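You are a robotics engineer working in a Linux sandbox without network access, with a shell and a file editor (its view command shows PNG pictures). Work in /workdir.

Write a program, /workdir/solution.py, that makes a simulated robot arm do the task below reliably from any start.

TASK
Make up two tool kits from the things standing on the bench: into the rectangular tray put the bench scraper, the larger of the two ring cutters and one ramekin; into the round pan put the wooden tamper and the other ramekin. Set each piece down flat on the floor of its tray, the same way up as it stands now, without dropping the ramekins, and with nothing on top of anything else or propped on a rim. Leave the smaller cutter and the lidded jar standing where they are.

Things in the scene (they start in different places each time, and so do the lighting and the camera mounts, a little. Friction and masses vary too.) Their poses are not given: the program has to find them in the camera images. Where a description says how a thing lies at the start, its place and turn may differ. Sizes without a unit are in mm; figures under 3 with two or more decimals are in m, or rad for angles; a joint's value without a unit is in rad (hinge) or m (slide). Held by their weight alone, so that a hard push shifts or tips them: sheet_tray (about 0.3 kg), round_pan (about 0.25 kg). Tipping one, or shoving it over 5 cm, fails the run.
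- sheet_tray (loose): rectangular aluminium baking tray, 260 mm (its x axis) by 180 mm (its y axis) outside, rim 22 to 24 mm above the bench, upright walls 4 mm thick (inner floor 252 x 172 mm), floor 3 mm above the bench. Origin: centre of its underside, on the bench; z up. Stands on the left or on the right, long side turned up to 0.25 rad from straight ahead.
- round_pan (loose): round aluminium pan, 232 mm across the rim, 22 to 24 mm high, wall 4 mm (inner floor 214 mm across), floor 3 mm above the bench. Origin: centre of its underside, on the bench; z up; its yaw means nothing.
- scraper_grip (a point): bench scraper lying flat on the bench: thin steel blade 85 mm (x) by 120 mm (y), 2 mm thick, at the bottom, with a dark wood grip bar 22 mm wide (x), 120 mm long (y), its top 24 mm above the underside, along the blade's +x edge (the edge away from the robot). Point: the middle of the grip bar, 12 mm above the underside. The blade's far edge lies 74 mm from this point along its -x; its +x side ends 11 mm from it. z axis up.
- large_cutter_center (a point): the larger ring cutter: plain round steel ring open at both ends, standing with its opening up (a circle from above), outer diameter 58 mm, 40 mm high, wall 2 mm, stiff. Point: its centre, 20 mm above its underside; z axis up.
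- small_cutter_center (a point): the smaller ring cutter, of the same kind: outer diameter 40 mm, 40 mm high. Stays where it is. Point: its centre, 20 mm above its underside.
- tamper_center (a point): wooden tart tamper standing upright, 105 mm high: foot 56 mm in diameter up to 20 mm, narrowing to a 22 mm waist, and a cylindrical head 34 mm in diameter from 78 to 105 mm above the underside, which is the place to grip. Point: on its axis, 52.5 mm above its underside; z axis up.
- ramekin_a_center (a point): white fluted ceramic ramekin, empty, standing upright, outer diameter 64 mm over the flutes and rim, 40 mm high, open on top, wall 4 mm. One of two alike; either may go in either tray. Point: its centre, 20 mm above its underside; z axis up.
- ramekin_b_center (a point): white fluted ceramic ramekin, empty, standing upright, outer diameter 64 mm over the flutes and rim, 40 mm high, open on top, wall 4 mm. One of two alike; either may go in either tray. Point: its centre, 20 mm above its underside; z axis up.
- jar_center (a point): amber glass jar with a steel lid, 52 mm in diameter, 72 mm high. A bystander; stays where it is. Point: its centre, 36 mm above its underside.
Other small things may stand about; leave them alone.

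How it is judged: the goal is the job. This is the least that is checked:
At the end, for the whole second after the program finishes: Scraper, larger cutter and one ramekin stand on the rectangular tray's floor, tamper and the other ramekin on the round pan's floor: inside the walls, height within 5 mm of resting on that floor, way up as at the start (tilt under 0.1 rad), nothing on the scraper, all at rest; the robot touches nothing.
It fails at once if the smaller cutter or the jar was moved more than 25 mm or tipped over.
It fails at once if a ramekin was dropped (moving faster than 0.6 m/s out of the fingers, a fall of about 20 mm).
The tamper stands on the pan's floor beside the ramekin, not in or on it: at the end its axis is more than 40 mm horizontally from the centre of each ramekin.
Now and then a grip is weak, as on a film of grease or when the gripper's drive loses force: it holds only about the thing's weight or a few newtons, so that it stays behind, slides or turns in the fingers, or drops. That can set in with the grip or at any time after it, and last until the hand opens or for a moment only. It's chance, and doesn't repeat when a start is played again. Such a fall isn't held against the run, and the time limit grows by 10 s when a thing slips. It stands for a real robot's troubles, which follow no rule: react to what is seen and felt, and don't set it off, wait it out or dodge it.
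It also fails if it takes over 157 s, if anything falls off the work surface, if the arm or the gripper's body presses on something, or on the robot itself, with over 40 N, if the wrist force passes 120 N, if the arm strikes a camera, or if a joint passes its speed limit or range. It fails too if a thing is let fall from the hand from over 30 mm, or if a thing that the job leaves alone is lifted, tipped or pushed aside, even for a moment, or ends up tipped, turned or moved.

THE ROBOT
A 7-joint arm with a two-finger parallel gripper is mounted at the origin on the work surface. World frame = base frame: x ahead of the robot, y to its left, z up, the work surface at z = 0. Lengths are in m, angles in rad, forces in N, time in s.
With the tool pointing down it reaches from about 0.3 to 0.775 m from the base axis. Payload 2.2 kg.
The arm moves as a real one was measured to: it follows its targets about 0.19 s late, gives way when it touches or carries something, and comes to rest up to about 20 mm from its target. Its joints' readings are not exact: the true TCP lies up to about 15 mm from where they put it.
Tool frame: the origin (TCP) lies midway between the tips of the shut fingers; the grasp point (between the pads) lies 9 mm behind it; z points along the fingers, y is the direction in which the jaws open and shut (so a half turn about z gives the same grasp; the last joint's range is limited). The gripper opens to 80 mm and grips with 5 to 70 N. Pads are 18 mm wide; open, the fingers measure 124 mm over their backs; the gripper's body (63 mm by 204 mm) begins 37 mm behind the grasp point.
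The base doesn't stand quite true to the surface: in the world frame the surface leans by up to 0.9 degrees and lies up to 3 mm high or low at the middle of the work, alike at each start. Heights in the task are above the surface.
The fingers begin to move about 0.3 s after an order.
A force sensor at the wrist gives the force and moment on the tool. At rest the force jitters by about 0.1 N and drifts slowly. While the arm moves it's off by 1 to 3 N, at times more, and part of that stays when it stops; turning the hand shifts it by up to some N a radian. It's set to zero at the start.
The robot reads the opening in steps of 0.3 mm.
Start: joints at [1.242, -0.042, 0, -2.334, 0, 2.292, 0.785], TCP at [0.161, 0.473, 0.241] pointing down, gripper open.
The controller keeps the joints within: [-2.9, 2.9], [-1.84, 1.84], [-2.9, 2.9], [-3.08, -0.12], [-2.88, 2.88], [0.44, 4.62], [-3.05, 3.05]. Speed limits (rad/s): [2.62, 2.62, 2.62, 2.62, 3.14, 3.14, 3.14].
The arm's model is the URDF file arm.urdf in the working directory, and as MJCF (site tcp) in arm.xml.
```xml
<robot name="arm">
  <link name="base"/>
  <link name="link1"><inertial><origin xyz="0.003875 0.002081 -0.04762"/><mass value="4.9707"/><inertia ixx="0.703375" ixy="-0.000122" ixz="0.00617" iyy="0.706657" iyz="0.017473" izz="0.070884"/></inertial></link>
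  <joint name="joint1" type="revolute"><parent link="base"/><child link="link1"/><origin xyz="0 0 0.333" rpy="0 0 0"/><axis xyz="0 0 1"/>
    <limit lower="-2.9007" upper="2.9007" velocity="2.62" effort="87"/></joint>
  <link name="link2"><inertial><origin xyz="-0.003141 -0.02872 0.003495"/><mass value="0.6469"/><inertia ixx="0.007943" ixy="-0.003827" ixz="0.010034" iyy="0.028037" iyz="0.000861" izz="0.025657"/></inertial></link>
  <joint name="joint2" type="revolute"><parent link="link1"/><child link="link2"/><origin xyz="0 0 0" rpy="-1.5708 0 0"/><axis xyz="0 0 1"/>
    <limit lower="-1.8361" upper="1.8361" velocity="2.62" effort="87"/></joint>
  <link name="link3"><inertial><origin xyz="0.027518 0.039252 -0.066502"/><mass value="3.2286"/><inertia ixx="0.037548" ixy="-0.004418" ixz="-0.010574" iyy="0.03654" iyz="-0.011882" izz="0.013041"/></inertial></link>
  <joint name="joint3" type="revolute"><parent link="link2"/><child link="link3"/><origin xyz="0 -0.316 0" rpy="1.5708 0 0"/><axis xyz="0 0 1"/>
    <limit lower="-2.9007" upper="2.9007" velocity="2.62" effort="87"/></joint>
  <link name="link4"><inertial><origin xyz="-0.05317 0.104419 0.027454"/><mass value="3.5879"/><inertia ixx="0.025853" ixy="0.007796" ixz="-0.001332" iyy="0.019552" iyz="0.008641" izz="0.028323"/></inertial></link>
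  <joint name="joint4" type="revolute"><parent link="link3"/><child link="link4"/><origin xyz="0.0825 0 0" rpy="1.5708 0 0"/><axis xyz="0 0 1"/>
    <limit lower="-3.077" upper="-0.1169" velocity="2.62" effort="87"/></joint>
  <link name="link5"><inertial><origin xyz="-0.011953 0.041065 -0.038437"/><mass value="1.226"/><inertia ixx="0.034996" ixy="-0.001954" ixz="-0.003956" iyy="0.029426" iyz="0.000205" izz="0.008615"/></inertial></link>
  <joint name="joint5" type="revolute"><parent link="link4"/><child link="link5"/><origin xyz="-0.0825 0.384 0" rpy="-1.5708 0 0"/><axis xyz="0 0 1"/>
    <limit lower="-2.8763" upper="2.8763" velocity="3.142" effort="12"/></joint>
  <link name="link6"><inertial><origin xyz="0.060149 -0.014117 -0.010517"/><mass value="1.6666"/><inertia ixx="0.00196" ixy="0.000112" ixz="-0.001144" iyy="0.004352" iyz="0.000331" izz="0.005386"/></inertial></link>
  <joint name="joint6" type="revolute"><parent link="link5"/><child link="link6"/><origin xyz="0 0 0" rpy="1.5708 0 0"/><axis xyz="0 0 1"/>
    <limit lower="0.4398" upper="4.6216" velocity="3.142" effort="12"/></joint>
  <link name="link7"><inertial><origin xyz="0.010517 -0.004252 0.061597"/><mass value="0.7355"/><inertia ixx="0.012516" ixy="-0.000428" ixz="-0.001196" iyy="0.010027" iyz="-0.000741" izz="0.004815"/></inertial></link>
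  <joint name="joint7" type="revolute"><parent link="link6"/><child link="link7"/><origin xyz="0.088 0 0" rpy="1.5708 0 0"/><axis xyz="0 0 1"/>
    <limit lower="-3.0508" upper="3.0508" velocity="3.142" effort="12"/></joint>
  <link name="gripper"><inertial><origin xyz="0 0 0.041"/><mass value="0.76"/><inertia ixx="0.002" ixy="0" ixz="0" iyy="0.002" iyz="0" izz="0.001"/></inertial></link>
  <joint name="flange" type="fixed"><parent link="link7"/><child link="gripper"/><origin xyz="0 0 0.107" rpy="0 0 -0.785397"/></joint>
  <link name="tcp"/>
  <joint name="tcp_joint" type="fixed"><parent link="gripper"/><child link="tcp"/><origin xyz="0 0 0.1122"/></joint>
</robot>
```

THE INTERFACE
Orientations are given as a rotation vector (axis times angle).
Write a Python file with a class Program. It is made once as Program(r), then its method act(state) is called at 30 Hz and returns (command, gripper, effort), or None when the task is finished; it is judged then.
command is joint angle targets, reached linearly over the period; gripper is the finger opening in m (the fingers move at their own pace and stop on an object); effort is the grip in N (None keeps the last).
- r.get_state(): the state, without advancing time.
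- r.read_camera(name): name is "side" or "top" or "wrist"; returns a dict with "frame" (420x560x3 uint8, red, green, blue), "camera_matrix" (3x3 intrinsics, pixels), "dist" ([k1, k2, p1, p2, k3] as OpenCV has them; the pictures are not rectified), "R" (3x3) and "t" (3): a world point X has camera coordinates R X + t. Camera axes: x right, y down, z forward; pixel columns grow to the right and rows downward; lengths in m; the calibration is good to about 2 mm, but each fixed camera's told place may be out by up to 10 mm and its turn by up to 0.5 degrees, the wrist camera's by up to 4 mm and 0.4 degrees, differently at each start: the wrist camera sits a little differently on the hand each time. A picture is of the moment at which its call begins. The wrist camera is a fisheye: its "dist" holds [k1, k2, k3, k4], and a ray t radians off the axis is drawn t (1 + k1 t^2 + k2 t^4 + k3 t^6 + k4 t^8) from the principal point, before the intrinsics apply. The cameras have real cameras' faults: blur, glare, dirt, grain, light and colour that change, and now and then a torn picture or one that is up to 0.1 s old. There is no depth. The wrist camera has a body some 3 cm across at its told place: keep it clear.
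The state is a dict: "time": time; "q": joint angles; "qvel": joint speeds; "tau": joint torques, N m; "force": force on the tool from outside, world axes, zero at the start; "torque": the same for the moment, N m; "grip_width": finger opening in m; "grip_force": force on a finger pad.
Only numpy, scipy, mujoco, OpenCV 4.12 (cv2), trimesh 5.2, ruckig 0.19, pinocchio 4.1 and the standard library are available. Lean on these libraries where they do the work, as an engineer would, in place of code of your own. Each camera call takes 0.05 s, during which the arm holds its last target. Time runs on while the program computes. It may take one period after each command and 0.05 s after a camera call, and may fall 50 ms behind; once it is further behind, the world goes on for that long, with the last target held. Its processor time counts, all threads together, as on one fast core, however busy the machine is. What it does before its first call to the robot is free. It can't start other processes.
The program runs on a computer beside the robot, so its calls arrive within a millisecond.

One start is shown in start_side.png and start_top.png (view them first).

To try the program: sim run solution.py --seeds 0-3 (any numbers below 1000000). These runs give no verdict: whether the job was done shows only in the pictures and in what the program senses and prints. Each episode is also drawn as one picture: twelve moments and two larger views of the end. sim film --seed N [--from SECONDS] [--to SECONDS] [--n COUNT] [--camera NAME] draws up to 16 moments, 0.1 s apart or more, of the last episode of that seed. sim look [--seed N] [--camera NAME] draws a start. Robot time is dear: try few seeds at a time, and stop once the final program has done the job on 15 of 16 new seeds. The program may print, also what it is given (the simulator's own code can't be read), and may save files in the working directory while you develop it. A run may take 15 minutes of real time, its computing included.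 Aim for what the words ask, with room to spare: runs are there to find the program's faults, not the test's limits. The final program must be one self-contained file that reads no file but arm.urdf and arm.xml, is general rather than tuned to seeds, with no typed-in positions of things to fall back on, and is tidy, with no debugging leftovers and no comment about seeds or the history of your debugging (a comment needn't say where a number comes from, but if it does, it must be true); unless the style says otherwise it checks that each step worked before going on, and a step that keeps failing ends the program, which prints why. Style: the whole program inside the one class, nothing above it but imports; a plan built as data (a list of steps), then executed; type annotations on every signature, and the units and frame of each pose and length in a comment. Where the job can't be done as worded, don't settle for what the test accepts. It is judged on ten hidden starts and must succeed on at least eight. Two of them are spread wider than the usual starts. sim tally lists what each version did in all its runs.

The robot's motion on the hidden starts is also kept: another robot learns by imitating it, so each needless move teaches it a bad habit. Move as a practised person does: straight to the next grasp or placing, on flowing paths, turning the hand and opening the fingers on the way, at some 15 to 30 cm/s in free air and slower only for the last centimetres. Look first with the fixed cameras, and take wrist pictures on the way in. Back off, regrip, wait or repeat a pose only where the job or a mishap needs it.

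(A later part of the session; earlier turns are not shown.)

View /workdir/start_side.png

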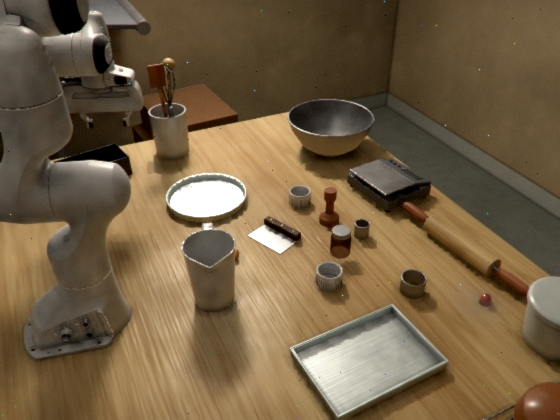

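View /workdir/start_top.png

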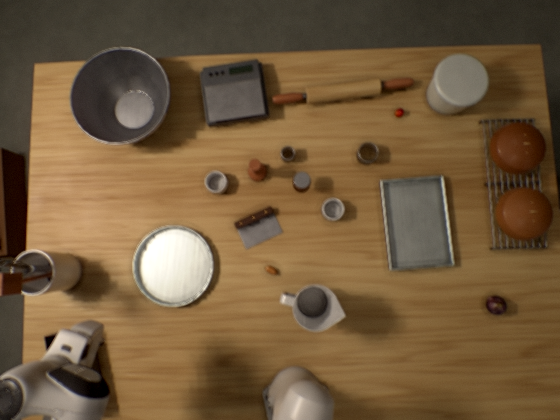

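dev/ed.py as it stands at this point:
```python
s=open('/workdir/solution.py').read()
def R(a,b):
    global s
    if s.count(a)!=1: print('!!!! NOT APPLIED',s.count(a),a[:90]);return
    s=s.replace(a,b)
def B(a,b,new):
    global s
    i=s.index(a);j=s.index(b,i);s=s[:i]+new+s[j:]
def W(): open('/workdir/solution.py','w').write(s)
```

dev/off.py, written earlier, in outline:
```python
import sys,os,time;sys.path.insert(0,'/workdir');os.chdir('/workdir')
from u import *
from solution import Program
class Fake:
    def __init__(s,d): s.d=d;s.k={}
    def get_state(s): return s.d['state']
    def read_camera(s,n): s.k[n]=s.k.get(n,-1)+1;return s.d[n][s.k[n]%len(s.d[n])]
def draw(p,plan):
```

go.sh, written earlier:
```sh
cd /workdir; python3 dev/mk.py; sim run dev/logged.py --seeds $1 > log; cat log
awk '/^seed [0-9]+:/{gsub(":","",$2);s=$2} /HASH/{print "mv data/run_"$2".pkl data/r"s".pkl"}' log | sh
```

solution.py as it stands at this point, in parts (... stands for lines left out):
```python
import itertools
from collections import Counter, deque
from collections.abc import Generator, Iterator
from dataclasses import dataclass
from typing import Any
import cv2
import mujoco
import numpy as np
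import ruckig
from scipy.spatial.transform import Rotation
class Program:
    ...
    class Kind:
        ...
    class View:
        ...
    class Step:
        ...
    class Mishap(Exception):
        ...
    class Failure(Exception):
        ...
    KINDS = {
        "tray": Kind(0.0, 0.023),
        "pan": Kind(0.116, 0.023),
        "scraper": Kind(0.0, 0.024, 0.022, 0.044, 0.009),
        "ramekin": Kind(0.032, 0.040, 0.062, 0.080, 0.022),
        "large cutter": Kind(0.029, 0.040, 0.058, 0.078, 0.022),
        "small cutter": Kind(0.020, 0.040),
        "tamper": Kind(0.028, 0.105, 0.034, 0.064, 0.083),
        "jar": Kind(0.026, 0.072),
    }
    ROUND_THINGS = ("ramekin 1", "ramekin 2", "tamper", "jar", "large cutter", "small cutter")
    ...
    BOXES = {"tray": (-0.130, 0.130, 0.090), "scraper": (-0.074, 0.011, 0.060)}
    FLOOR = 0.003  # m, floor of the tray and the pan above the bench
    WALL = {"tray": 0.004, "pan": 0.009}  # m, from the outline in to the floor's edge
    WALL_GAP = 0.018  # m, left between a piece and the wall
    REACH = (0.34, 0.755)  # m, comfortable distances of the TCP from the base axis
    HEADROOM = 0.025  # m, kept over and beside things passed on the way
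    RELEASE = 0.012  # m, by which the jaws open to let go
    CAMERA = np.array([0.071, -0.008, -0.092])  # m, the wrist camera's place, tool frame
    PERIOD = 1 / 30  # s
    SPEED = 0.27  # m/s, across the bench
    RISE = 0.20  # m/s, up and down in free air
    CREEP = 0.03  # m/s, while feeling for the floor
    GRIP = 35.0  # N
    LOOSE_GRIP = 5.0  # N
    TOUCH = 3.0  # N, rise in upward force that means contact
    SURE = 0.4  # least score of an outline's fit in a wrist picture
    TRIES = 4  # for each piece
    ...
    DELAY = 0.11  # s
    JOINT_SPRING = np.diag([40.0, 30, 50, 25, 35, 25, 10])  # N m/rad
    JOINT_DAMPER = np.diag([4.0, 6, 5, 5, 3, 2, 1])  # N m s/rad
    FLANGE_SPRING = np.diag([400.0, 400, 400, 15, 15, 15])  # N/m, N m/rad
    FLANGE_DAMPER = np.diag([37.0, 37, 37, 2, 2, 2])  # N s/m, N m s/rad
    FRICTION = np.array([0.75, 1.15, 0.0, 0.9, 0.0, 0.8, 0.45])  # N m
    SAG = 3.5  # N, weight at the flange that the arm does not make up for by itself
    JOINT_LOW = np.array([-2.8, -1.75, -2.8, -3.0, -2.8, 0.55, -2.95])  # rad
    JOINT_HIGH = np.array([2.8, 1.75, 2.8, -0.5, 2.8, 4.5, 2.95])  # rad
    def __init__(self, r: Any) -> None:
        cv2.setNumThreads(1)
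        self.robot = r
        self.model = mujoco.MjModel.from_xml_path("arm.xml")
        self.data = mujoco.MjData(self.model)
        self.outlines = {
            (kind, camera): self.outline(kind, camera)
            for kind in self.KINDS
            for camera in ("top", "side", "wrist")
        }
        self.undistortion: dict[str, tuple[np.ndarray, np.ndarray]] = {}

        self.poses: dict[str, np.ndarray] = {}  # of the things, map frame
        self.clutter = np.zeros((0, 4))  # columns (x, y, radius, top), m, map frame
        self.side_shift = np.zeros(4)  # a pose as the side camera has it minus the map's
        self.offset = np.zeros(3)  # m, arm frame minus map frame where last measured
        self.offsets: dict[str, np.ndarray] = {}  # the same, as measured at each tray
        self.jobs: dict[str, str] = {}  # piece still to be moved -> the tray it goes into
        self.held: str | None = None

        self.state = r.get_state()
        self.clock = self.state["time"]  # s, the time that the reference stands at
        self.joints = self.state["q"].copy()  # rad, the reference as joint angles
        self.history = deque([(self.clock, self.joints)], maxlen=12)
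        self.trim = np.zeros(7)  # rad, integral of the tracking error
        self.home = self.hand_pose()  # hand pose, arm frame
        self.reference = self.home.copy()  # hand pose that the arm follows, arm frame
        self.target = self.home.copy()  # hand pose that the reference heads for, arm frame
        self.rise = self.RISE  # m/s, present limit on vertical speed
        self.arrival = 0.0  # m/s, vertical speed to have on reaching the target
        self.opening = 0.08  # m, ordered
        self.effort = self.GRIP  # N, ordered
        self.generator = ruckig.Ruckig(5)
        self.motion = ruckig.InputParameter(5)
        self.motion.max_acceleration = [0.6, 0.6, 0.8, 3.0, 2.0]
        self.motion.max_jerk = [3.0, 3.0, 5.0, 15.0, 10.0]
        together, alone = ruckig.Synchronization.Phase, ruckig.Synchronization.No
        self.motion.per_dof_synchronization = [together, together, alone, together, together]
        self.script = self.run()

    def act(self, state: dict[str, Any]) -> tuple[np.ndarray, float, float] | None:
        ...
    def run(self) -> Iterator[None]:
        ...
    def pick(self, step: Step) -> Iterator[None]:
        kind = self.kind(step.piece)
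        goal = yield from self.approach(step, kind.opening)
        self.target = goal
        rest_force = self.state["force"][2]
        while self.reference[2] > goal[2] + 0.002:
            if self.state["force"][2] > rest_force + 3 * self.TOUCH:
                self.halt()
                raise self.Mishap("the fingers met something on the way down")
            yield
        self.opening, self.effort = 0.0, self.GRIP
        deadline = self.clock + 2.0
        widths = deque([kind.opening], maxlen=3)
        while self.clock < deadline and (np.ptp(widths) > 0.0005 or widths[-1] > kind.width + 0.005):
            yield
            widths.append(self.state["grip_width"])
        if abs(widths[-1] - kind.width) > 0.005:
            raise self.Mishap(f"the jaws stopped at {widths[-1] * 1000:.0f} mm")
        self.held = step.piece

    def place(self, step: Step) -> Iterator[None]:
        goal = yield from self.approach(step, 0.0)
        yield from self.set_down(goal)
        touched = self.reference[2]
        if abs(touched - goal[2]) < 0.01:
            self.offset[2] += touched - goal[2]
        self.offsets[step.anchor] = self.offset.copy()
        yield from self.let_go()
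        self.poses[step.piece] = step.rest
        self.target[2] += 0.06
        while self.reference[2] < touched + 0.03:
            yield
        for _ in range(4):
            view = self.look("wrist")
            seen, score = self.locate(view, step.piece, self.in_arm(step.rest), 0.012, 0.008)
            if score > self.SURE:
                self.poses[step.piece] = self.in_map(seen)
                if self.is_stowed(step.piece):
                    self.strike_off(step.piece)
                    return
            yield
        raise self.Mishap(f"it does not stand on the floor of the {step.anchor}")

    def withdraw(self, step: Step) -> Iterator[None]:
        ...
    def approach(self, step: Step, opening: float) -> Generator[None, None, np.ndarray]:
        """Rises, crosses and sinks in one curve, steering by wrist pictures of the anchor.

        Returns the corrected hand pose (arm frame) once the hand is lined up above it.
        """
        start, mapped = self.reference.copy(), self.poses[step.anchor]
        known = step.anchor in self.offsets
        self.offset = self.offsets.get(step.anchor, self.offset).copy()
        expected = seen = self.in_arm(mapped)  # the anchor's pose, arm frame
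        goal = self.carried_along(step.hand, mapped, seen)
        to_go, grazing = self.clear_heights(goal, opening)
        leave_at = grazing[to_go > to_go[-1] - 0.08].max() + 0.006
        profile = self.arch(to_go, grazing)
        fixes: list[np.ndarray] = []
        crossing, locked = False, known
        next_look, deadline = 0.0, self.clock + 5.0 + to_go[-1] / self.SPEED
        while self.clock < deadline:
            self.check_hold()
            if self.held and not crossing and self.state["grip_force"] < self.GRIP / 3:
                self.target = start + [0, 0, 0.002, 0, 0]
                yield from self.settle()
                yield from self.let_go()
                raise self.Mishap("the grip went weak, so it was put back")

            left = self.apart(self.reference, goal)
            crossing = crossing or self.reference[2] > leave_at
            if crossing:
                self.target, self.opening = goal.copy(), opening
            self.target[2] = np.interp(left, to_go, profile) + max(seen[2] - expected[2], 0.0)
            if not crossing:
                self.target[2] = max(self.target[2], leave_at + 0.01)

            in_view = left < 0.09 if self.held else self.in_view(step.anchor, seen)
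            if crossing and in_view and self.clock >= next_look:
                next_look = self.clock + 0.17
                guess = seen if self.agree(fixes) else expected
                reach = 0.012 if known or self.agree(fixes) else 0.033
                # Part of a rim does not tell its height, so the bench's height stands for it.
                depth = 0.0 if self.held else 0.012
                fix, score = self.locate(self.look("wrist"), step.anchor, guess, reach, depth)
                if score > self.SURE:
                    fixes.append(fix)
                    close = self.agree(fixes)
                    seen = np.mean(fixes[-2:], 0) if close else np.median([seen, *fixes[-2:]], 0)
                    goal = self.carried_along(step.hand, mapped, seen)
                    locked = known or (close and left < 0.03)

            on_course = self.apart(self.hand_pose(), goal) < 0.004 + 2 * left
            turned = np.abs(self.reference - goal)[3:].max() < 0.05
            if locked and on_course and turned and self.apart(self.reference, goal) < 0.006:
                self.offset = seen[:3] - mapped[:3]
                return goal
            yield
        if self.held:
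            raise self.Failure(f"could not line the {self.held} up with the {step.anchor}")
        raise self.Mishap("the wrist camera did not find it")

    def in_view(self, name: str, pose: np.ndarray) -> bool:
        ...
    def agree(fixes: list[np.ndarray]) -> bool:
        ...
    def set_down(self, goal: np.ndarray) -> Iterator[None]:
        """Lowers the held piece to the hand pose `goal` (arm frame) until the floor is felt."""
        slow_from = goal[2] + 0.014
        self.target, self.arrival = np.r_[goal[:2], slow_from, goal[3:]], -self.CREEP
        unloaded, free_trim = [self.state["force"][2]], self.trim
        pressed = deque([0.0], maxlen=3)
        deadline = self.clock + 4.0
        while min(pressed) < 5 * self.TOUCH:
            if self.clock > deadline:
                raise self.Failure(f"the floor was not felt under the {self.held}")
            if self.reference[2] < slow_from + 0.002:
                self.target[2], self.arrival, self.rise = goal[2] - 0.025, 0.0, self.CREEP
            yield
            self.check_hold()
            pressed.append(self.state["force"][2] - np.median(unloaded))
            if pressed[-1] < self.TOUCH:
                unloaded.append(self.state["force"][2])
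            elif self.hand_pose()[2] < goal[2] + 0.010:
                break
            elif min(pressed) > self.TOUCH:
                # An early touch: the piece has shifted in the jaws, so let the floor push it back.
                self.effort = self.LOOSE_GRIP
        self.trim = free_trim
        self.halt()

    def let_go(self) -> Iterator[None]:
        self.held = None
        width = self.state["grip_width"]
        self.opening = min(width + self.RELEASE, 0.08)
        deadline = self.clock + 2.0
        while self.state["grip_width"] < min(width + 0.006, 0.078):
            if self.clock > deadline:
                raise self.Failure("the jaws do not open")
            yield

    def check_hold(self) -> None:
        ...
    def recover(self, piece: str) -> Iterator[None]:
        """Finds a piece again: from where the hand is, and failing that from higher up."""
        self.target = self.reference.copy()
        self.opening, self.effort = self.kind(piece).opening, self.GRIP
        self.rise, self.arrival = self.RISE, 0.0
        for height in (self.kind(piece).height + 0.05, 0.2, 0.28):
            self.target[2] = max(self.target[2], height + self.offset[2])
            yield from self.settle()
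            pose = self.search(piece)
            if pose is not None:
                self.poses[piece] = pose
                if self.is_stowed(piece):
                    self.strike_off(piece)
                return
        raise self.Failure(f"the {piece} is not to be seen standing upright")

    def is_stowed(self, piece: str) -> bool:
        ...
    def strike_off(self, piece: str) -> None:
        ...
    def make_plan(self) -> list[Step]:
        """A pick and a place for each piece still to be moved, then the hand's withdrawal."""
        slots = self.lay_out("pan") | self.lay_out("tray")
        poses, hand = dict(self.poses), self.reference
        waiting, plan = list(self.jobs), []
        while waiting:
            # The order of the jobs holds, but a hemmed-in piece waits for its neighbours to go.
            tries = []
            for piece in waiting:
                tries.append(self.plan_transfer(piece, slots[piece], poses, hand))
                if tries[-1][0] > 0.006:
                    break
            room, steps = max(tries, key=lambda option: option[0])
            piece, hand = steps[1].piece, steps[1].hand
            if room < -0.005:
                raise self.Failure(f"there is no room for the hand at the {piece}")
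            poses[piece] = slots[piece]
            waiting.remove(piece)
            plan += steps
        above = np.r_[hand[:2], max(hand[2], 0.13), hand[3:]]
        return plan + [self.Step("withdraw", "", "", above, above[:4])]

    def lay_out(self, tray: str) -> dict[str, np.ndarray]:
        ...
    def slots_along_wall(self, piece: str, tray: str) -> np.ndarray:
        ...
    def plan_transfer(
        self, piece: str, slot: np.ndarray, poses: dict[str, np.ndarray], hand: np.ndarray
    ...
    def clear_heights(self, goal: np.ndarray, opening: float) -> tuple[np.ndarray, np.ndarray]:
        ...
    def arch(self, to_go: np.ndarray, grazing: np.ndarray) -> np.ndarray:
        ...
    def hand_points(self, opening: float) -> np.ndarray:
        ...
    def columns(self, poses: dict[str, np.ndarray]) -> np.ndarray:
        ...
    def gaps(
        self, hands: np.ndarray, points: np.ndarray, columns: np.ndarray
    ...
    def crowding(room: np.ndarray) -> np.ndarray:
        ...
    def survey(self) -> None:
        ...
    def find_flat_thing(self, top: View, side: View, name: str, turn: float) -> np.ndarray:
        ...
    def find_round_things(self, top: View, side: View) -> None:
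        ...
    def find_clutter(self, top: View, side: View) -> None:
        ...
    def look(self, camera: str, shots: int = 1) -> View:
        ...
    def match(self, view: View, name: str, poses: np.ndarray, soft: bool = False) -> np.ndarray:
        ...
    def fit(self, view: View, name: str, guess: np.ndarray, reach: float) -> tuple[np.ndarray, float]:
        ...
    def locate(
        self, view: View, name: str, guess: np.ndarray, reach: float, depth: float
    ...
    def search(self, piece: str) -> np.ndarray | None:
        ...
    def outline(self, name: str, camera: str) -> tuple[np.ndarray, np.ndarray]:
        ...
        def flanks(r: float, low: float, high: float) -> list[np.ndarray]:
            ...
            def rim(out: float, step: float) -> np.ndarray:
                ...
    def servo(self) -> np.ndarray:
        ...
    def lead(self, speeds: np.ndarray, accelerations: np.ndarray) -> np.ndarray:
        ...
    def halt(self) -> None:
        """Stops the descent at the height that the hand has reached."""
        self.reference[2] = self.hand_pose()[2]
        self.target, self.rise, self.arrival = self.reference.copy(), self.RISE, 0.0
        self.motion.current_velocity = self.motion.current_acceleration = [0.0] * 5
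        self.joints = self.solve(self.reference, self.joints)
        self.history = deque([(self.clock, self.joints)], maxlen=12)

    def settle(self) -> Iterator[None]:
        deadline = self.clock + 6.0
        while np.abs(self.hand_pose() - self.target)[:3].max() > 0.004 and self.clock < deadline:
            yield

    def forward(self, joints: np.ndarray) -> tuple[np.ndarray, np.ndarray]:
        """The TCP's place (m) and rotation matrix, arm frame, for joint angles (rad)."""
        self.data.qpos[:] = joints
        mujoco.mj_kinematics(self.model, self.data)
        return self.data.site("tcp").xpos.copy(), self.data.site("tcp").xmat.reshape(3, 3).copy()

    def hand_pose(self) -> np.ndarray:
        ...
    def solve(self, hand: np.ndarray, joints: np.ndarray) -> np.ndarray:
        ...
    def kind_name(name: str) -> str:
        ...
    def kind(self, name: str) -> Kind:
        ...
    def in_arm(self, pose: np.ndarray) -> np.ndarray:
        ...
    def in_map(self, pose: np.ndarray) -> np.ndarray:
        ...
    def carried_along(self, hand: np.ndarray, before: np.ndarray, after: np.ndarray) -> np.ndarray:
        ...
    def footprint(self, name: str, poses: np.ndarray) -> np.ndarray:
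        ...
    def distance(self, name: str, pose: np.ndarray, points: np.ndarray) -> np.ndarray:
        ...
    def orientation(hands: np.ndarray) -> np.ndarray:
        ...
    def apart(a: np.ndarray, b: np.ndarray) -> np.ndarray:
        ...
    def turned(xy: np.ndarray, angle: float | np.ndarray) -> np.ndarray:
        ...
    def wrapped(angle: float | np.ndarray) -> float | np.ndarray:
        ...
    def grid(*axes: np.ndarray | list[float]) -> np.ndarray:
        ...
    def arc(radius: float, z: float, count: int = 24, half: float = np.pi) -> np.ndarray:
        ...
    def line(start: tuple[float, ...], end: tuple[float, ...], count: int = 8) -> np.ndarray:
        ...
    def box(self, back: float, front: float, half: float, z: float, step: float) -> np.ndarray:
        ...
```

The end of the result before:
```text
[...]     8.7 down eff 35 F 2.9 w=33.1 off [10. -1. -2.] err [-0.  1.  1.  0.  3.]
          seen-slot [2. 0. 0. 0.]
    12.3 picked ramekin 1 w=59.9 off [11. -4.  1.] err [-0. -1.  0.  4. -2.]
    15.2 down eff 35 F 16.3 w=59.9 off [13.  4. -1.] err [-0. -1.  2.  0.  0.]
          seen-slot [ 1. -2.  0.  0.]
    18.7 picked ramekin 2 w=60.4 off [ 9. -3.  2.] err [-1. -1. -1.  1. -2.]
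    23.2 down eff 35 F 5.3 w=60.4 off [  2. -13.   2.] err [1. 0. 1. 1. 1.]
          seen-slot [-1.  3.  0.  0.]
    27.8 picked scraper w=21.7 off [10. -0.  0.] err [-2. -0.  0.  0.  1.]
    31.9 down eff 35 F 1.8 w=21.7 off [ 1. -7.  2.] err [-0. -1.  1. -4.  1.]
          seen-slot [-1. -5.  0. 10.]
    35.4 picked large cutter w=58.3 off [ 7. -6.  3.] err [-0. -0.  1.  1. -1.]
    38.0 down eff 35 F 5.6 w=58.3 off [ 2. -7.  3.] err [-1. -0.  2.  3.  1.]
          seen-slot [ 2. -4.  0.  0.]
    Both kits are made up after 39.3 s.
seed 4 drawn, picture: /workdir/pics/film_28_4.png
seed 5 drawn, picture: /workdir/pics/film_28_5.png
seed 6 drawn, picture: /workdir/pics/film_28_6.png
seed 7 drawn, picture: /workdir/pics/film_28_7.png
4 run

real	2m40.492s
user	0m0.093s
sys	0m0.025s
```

```bash
cd /workdir/dev; python3 an.py 5 0 50 >/dev/null; cp ../pics/a.png ../pics/a1.png; python3 an.py 5 33 42 v; cat > ends.py <<'E'
import cv2,numpy as np,sys,glob,os
ims=[]
for s in sys.argv[1:]:
    f=max(glob.glob(f'/workdir/pics/film_*_{s}.png'),key=os.path.getmtime);im=cv2.imread(f)[675:];im=np.hstack([im[:,:600],im[60:330,680:1160].repeat(1,0).copy() if 0 else cv2.resize(im[70:340,690:1150],(767,450))]);cv2.putText(im,s,(620,30),0,1,(0,255,0),2);ims.append(cv2.resize(im,None,fx=.68,fy=.68,interpolation=cv2.INTER_AREA))
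if len(ims)%2: ims.append(ims[0]*0)
cv2.imwrite('/workdir/pics/c.png',np.vstack([np.hstack(ims[i:i+2]) for i in range(0,len(ims),2)]))
E
python3 ends.py 1 2 3 4 5 6 7
```

View /workdir/pics/a1.png

View /workdir/pics/b.png

View /workdir/pics/c.png

```text
34.39 scraper 0.033 [553.4  43.9  -3.6 125.2] 0.85 [ 0.514 -0.036  0.106]
34.58 scraper 0.033 [555.5  44.1  -2.1 109.6] 0.93 [0.531 0.003 0.095]
34.76 scraper 0.012 [556.1  45.4  -1.7 121. ] 0.90 [0.547 0.03  0.076]
38.01 tray 0.012 [ 355.8 -269.2    2.4  -94.8] 0.40 [ 0.391 -0.178  0.094]
38.19 tray 0.012 [ 355.  -269.7    2.4 -104.4] 0.60 [ 0.365 -0.214  0.085]
38.38 tray 0.012 [ 346.3 -270.8    2.4  -94.8] 0.36 [ 0.339 -0.246  0.083]
40.66 scraper 0.012 [ 321.4 -239.9  -11.4 -111.6] 0.56 [ 0.321 -0.262  0.031]
```

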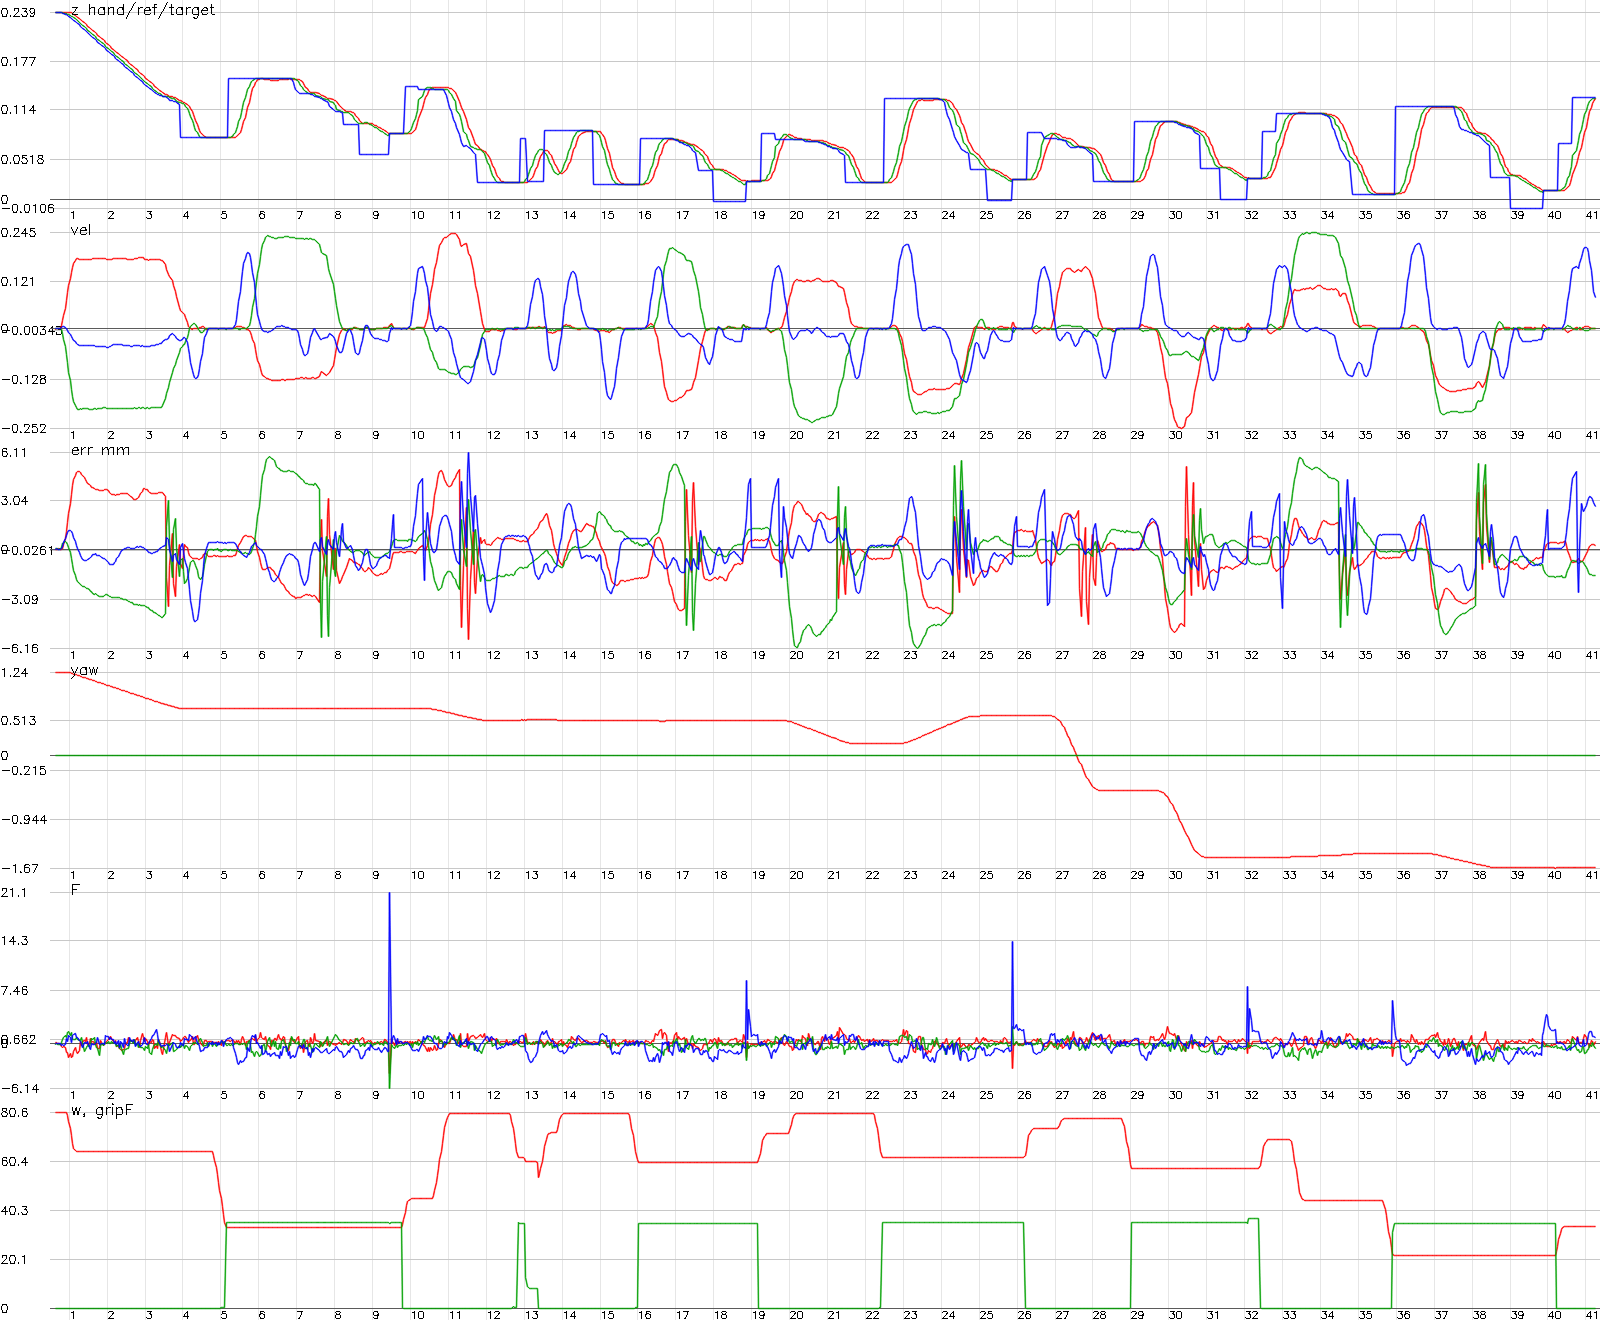

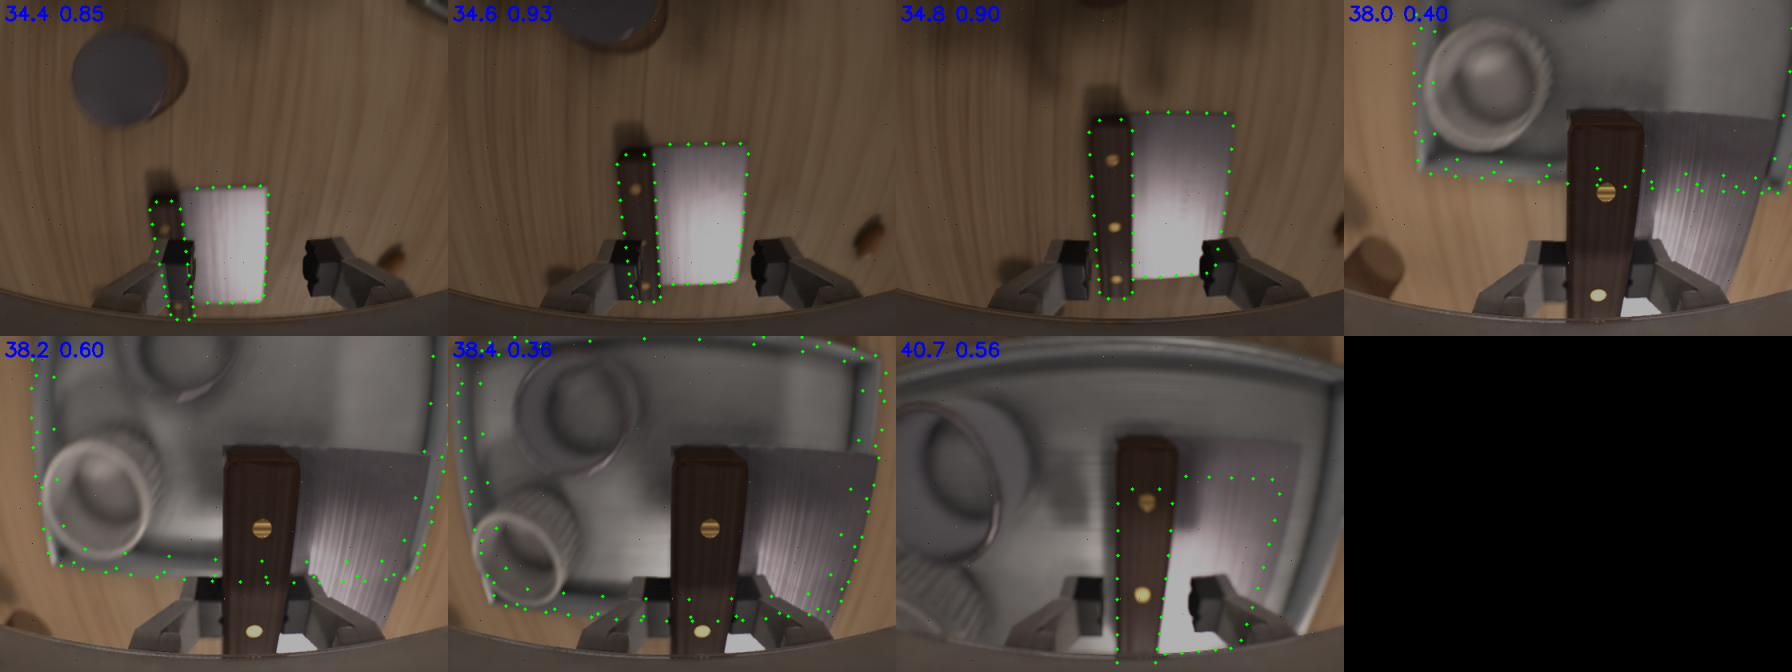

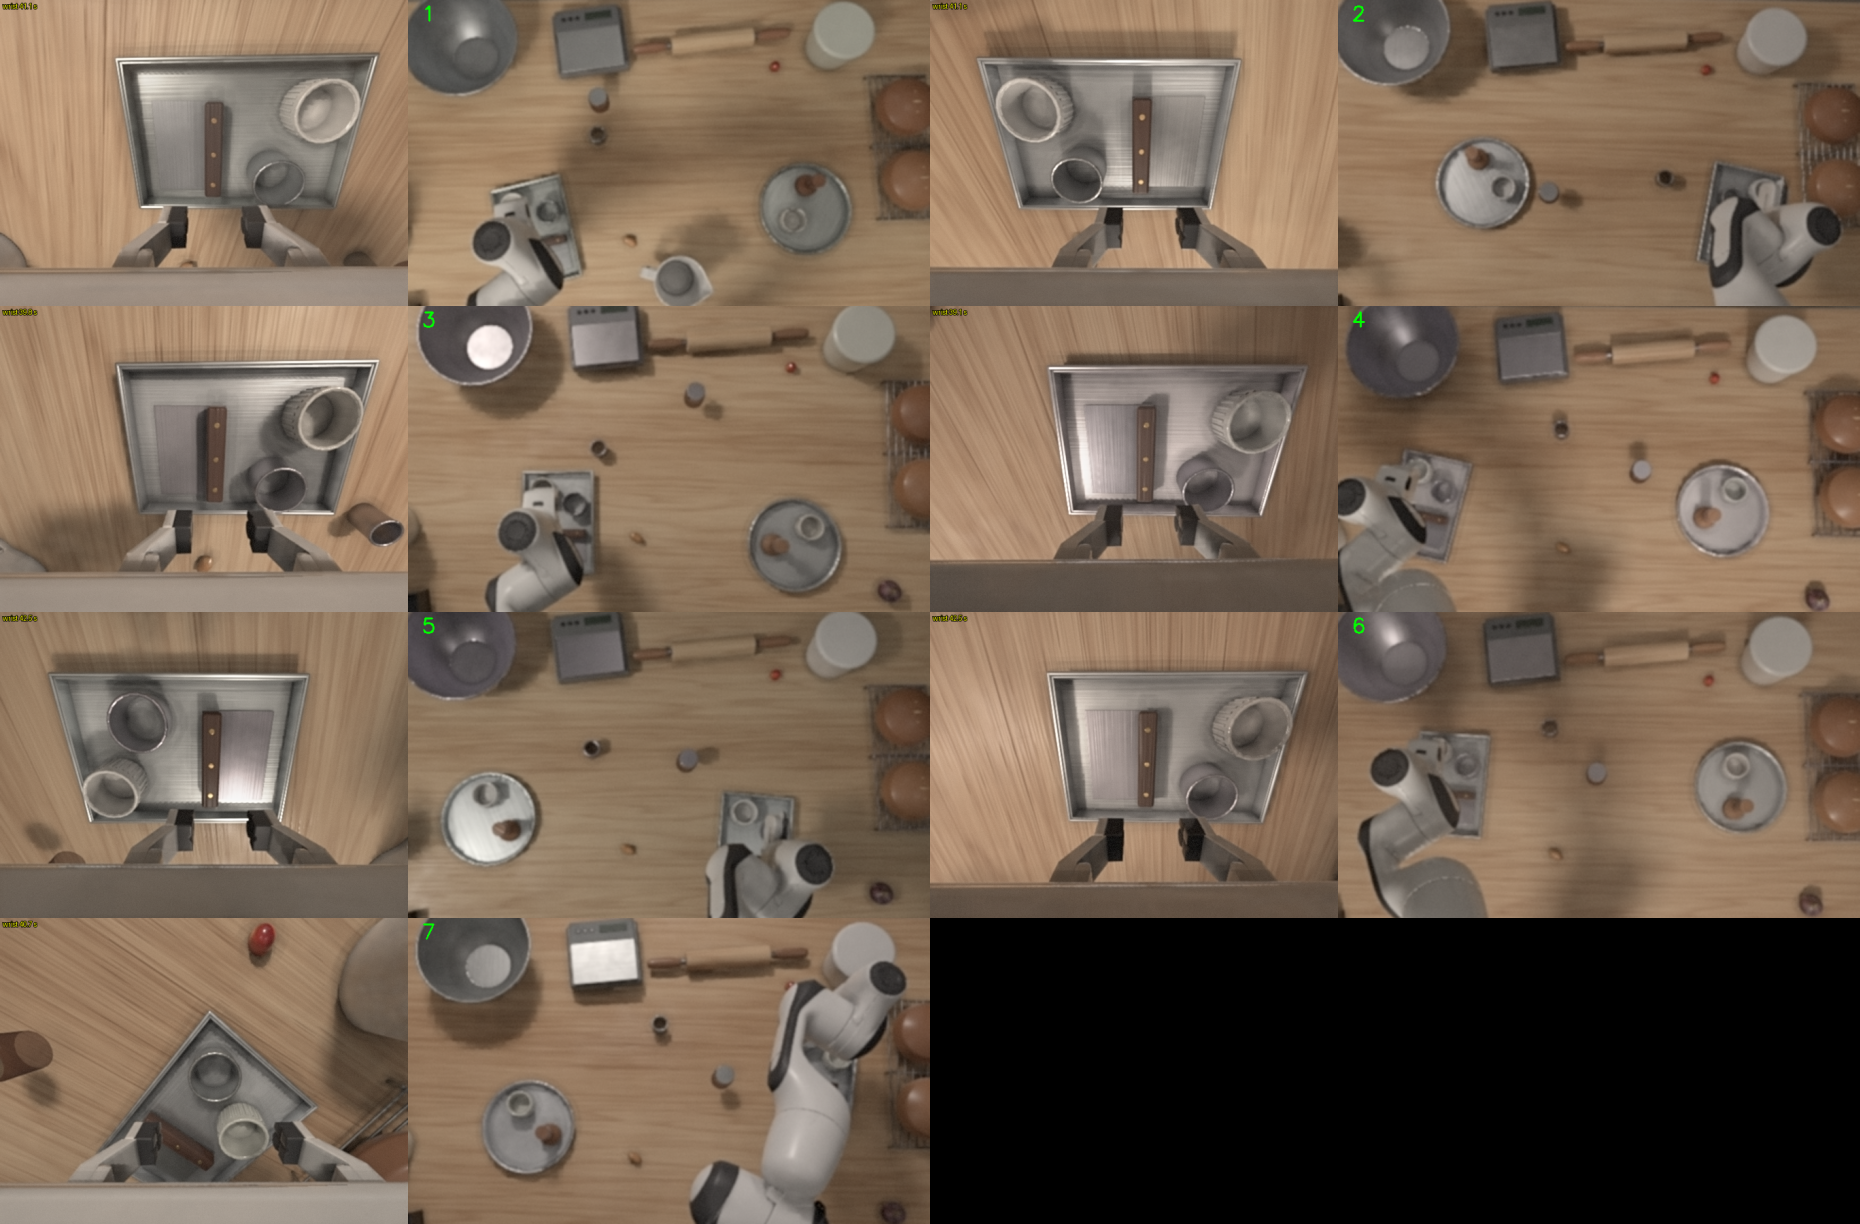

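```bash
cd /workdir/dev; python3 - <<'E'
from ed import *
import ed
R('''                self.target = start + [0, 0, 0.002, 0, 0]
                yield from self.settle()
                yield from self.let_go()
                raise self.Mishap("the grip went weak, so it was put back")
''','''                yield from self.put_back(start)
                raise self.Mishap("the grip went weak, so it was put back")
''')
R('''    def let_go(''','''    def put_back(self, start: np.ndarray) -> Iterator[None]:
        """Returns the piece just lifted to the hand pose `start` (arm frame) and lets go."""
        self.brake()
        yield from self.settle()
        self.target = start + [0, 0, 0.002, 0, 0]
        yield from self.settle()
        yield from self.let_go()

    def let_go(''')
B("    def settle(","    def forward(",'''    def brake(self) -> None:
        """Aims for the pose at which the present motion comes to a gentle stop."""
        self.target = self.reference + 0.3 * np.array(self.motion.current_velocity)
        self.rise, self.arrival = self.RISE, 0.0

    def settle(self) -> Iterator[None]:
        """Waits for the hand to arrive at the target."""
        deadline = self.clock + 6.0
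        while self.clock < deadline:
            yield
            self.check_hold()
            if np.abs([self.hand_pose(), self.reference] - self.target)[:, :3].max() < 0.004:
                return

''')
R('''        self.target = self.reference.copy()
        self.opening, self.effort = self.kind(piece).opening, self.GRIP
        self.rise, self.arrival = self.RISE, 0.0
        for height in (self.kind(piece).height + 0.05, 0.2, 0.28):
''','''        self.brake()
        self.opening, self.effort = self.kind(piece).opening, self.GRIP
        for height in (self.kind(piece).height + 0.035, 0.2, 0.28):
''')
R('''                if self.is_stowed(piece):
                    self.strike_off(piece)
''','''                last_one = list(self.jobs.values()).count(self.jobs[piece]) == 1
                if self.is_stowed(piece) and (last_one or self.apart(pose, self.slots[piece]) < 0.015):
                    self.strike_off(piece)
''')
R('slots = self.lay_out("pan") | self.lay_out("tray")','self.slots = self.lay_out("pan") | self.lay_out("tray")')
R("self.plan_transfer(piece, slots[piece], poses, hand)","self.plan_transfer(piece, self.slots[piece], poses, hand)")
R("poses[piece] = slots[piece]","poses[piece] = self.slots[piece]")
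R("        self.held: str","        self.slots: dict[str, np.ndarray] = {}  # where each of them is to stand, map frame\n        self.held: str")
R("self.in_arm(step.rest), 0.012, 0.008)","self.in_arm(step.rest), 0.012, 0.0)")
R("< slow_from + 0.002:","< slow_from + 0.0005:")
R("min(width + 0.006, 0.078)","min(width + 0.003, 0.078)")
R("while self.reference[2] > goal[2] + 0.002:","while self.reference[2] > goal[2] + 0.006:")
W()
E
cat > syn.py <<'E'
from off import *
rs=np.random.RandomState(0);p=Program(Fake(load(0)));res=[];ims=[]
for n in range(500):
    sg=rs.choice([-1,1]);P={}
    P['tray']=np.array([rs.uniform(.32,.61),sg*rs.uniform(.24,.46),0,rs.uniform(-.3,.3)]);P['pan']=np.array([rs.uniform(.32,.58),-sg*rs.uniform(.24,.46),0,0])
    for k in ['scraper',*p.ROUND_THINGS]:
        while True:
            x=np.array([rs.uniform(.41,.62),rs.uniform(-.2,.2),0,rs.uniform(-.65,.65)]) if k=='scraper' else np.array([rs.uniform(.45,.74),rs.uniform(-.26,.26),0,0])
            e=p.footprint(k,x)
            if all(p.distance(o,v,e).min()>(.008 if o=='scraper' else .02) for o,v in P.items()): break
        P[k]=x
    p.poses=P;p.survey=lambda:None;p.reference=p.home.copy();rooms={};f=Program.plan_transfer
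    def g(*a): r=f(p,*a);rooms[a[0]]=r[0];return r
    p.plan_transfer=g
    try:
        next(p.run());plan=p.make_plan()
    except p.Failure as e: print(n,e,rooms);continue
    S=p.slots;gap=min(p.distance(a,S[a],p.footprint(b,S[b])).min() for a in S for b in S if a!=b)
    sc=[s for s in plan if s.piece=='scraper'][0]
    res.append([min(rooms.values())*1e3,gap*1e3,max(np.hypot(*s.hand[:2]) for s in plan if s.action=='place'),min(np.hypot(*s.hand[:2]) for s in plan),abs(sc.hand[4]),p.apart(sc.hand,sc.rest)*1e3,plan[0].piece=='tamper'])
    if res[-1][0]<2: print(n,{k:round(float(v)*1e3) for k,v in rooms.items()});ims.append(draw(p,plan))
print(np.percentile(res,[0,1,5,25,50,75,90,95,99,100],axis=0))
E
OMP_NUM_THREADS=1 python3 syn.py; time sh go.sh 8-11
```

```text
95 {'tamper': 57, 'ramekin 2': 20, 'ramekin 1': 20, 'large cutter': 0, 'scraper': 15}
132 {'tamper': 61, 'ramekin 2': 24, 'ramekin 1': 8, 'large cutter': 25, 'scraper': 1}
186 {'tamper': 59, 'ramekin 2': 21, 'ramekin 1': 8, 'large cutter': 20, 'scraper': 1}
203 {'tamper': 52, 'ramekin 1': 24, 'ramekin 2': 18, 'large cutter': 0, 'scraper': 5}
247 there is no room for the hand at the scraper {'tamper': np.float32(0.027517572), 'ramekin 1': np.float32(0.008369731), 'ramekin 2': np.float32(0.007712517), 'large cutter': np.float32(0.020000001), 'scraper': np.float32(-0.0059176367)}
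374 {'tamper': 59, 'ramekin 1': 20, 'ramekin 2': 20, 'large cutter': 0, 'scraper': 15}
406 {'tamper': 60, 'ramekin 1': 22, 'ramekin 2': 8, 'large cutter': 24, 'scraper': 1}
448 {'tamper': 29, 'ramekin 2': 20, 'ramekin 1': 20, 'large cutter': 0, 'scraper': 13}
[[ 0.224 -6.604  0.52   0.361  0.     0.     1.   ]
 [ 1.446 14.113  0.551  0.379  0.     0.     1.   ]
 [ 3.341 20.424  0.578  0.397  0.     0.     1.   ]
 [ 7.713 22.416  0.642  0.436  0.     0.     1.   ]
 [ 7.713 22.416  0.688  0.462  0.     0.     1.   ]
 [ 7.713 22.416  0.729  0.485  0.     0.     1.   ]
 [ 7.713 22.416  0.75   0.511  0.    30.     1.   ]
 [ 7.713 22.416  0.757  0.531  0.4   40.     1.   ]
 [14.452 24.565  0.771  0.562  0.4   40.     1.   ]
 [14.573 24.565  0.804  0.581  0.4   40.     1.   ]]
seed 8: ran (41.48 s, 0.44 s of it while the program computed)
  peaks (forces smoothed over 0.04 s; joint_speed as a share of its limit): {'wrist_N': 7.17, 'joint_speed': 0.39}
  printed:
    HASH 3ebf87
    4.8 picked tamper w=33.1 off [ 4. -2. -1.] err [ 1.  0. -1.  0. -1.]
    7.5 down eff 35 F 29.6 w=33.1 off [ 4. -3. -1.] err [-1.  0. -0.  0. -0.]
          seen-slot [ 1. -0.  0.  0.]
    10.8 picked ramekin 1 w=60.4 off [ 7. -3.  2.] err [-1. -1. -0. -3. -1.]
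    13.5 down eff 35 F 4.7 w=60.4 off [ 6.  2. -2.] err [ 0. -1.  4.  2.  1.]
          seen-slot [ 2. -1.  0.  0.]
    17.3 picked ramekin 2 w=61.5 off [ 6. -3.  4.] err [-0.  1.  0. -5. -1.]
    21.4 down eff 35 F 2.1 w=61.5 off [ 2. -8.  4.] err [-0. -1.  1.  1.  1.]
          seen-slot [ 0. -5.  0.  0.]
    26.4 picked large cutter w=56.7 off [10.  4.  7.] err [-0.  0.  0. -5. -2.]
    30.9 down eff 35 F 6.6 w=56.7 off [ 1. -4.  5.] err [ 1. -1.  2.  2.  3.]
          seen-slot [ 1. -1.  0.  0.]
    34.6 picked scraper w=21.7 off [6. 2. 1.] err [-1. -1.  0.  6.  1.]
    38.9 down eff 35 F 3.2 w=21.7 off [-5. -5.  7.] err [ 1.  0. -3. -4.  1.]
          seen-slot [ 1.  1.  0. -4.]
    Both kits are made up after 40.1 s.
seed 9: stopped at 4.08 s: the program stopped with an error, or used up its computing time (4.08 s, 0.43 s of it while the program computed)
  peaks (forces smoothed over 0.04 s; joint_speed as a share of its limit): {'wrist_N': 1.37, 'joint_speed': 0.22}
  printed:
    Traceback (most recent call last):
      File "/workdir/dev/logged.py", line 988, in act
        c=super().act(st);s.put('tick',st,s.reference.copy(),s.target.copy(),s.hand_pose(),c,s.held);return c
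      File "/workdir/dev/logged.py", line 149, in act
        return self.servo(), self.opening, self.effort
               ~~~~~~~~~~^^
      File "/workdir/dev/logged.py", line 814, in servo
        self.generator.calculate(self.motion, path)
        ~~~~~~~~~~~~~~~~~~~~~~~~^^^^^^^^^^^^^^^^^^^
    ruckig.RuckigError: 
    [ruckig] error in step 2 in dof: 1 for t sync: 0.000000 input: 
    inp.current_position = [0.6186366418221663, 0.08090522548493373, 0.08585000000000001, 0.174532925199433, 1.165668141060761e-21]
    inp.current_velocity = [-4.03192386430889e-20, 3.369419495098446e-14, -7.879027160107878e-19, 0, -5.421010862427522e-20]
    inp.current_acceleration = [-1.734723475976807e-18, -1.158190571896572e-14, -1.214306433183765e-17, 0, 0]
    inp.target_position = [0.6186366418221663, 0.08090522548493308, 0.08585000000000001, 0.174532925199433, 0]
    inp.target_velocity = [0, 0, 0, 0, 0]
    inp.target_acceleration = [0, 0, 0, 0, 0]
    inp.max_velocity = [0.1909188309203471, 0.1909188309203886, 0.2, 1.3, 0.8]
    inp.max_acceleration = [0.6, 0.6, 0.8, 3, 2]
    inp.max_jerk = [3, 3, 5, 15, 10]
    inp.max_position = [inf, inf, inf, inf, inf]
    inp.min_position = [-inf, -inf, -inf, -inf, -inf]
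    
    HASH ffb280
seed 10: ran (40.81 s, 0.17 s of it while the program computed)
  peaks (forces smoothed over 0.04 s; joint_speed as a share of its limit): {'wrist_N': 6.37, 'joint_speed': 0.34}
  printed:
    HASH 72530d
    4.8 picked tamper w=33.1 off [ 6. -3. -3.] err [ 1. -1.  0.  6. -1.]
    10.0 down eff 35 F 8.2 w=33.1 off [ 5. -9. -3.] err [ 1. -1. -3.  3.  3.]
          seen-slot [-1. -1.  0.  0.]
    13.0 picked ramekin 1 w=61.7 off [ 6. -8. -2.] err [-0.  1.  1.  2. -1.]
    15.6 down eff 35 F 6.9 w=61.7 off [ 5. -8. -5.] err [-0. -1.  4.  1.  1.]
          seen-slot [-1. -1.  0.  0.]
    19.1 picked ramekin 2 w=62.0 off [  9. -10.   0.] err [-0.  1.  0. -4. -1.]
    23.7 down eff 35 F 4.4 w=62.0 off [ 7. -0.  0.] err [ 1. -1.  3.  6.  0.]
          seen-slot [-1. -1.  0.  0.]
    27.6 picked large cutter w=58.0 off [ 4. -1.  4.] err [-1.  1.  1. -3. -0.]
    31.2 down eff 35 F 7.9 w=58.0 off [ 5. -1.  3.] err [ 1. -1.  3.  5.  1.]
          seen-slot [3. 1. 0. 0.]
    34.6 picked scraper w=21.7 off [ 8. -6. -3.] err [-1.  0.  0. -2.  0.]
    38.2 down eff 35 F 1.9 w=21.7 off [7. 0. 6.] err [-0.  0. -7.  4.  1.]
          seen-slot [ 1.  2.  0. 17.]
    Both kits are made up after 39.5 s.
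seed 11: ran (45.14 s, 0.56 s of it while the program computed)
  peaks (forces smoothed over 0.04 s; joint_speed as a share of its limit): {'wrist_N': 6.59, 'joint_speed': 0.38}
  printed:
    HASH ed3e72
    5.1 picked tamper w=33.1 off [13. -9. -1.] err [-1. -1.  0.  3. -1.]
    7.9 down eff 35 F 3.0 w=33.1 off [  8. -13.  -1.] err [-0. -0.  0. -2.  2.]
          seen-slot [ 1. -3.  0.  0.]
    11.2 picked ramekin 2 w=61.7 off [ 14. -11.  -3.] err [-0. -0.  0.  3. -2.]
    14.2 down eff 35 F 5.3 w=61.7 off [  6. -11.  -1.] err [ 0. -1. -3. -1.  2.]
          seen-slot [-3. -3.  0.  0.]
    18.0 picked ramekin 1 w=60.7 off [14. -4. -2.] err [-1.  1.  0.  3. -1.]
    18.5 s, place ramekin 1: it slipped out of the jaws.
    20.5 picked ramekin 1 w=59.9 off [14. -4. -1.] err [-1. -1.  1. -4. -1.]
    22.7 s, place ramekin 1: the grip went weak, so it was put back.
    24.8 picked ramekin 1 w=59.9 off [14. -4. -1.] err [-1.  1.  1.  5. -1.]
    28.3 down eff 35 F 17.5 w=59.6 off [20. -6. -1.] err [-0.  0.  1. -6.  1.]
          seen-slot [ 3. -2.  0.  0.]
    32.6 picked large cutter w=58.0 off [ 12. -14.   2.] err [ 0.  1.  0. -2. -1.]
    36.0 down eff 35 F 15.6 w=58.0 off [ 22. -12.  -1.] err [-0.  0.  4. -4.  0.]
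          seen-slot [4. 1. 0. 0.]
    39.3 picked scraper w=21.7 off [16. -8. -1.] err [-0. -1.  1. -4. -0.]
    42.5 down eff 35 F 2.4 w=21.7 off [22. -8.  3.] err [-0.  1. -2. -3.  0.]
          seen-slot [ 4.  1.  0. 16.]
    Both kits are made up after 43.8 s.
seed 8 drawn, picture: /workdir/pics/film_32_8.png
seed 9 drawn, picture: /workdir/pics/film_32_9.png
seed 10 drawn, picture: /workdir/pics/film_32_10.png
seed 11 drawn, picture: /workdir/pics/film_32_11.png
4 run

real	2m31.645s
user	0m0.096s
sys	0m0.038s
```

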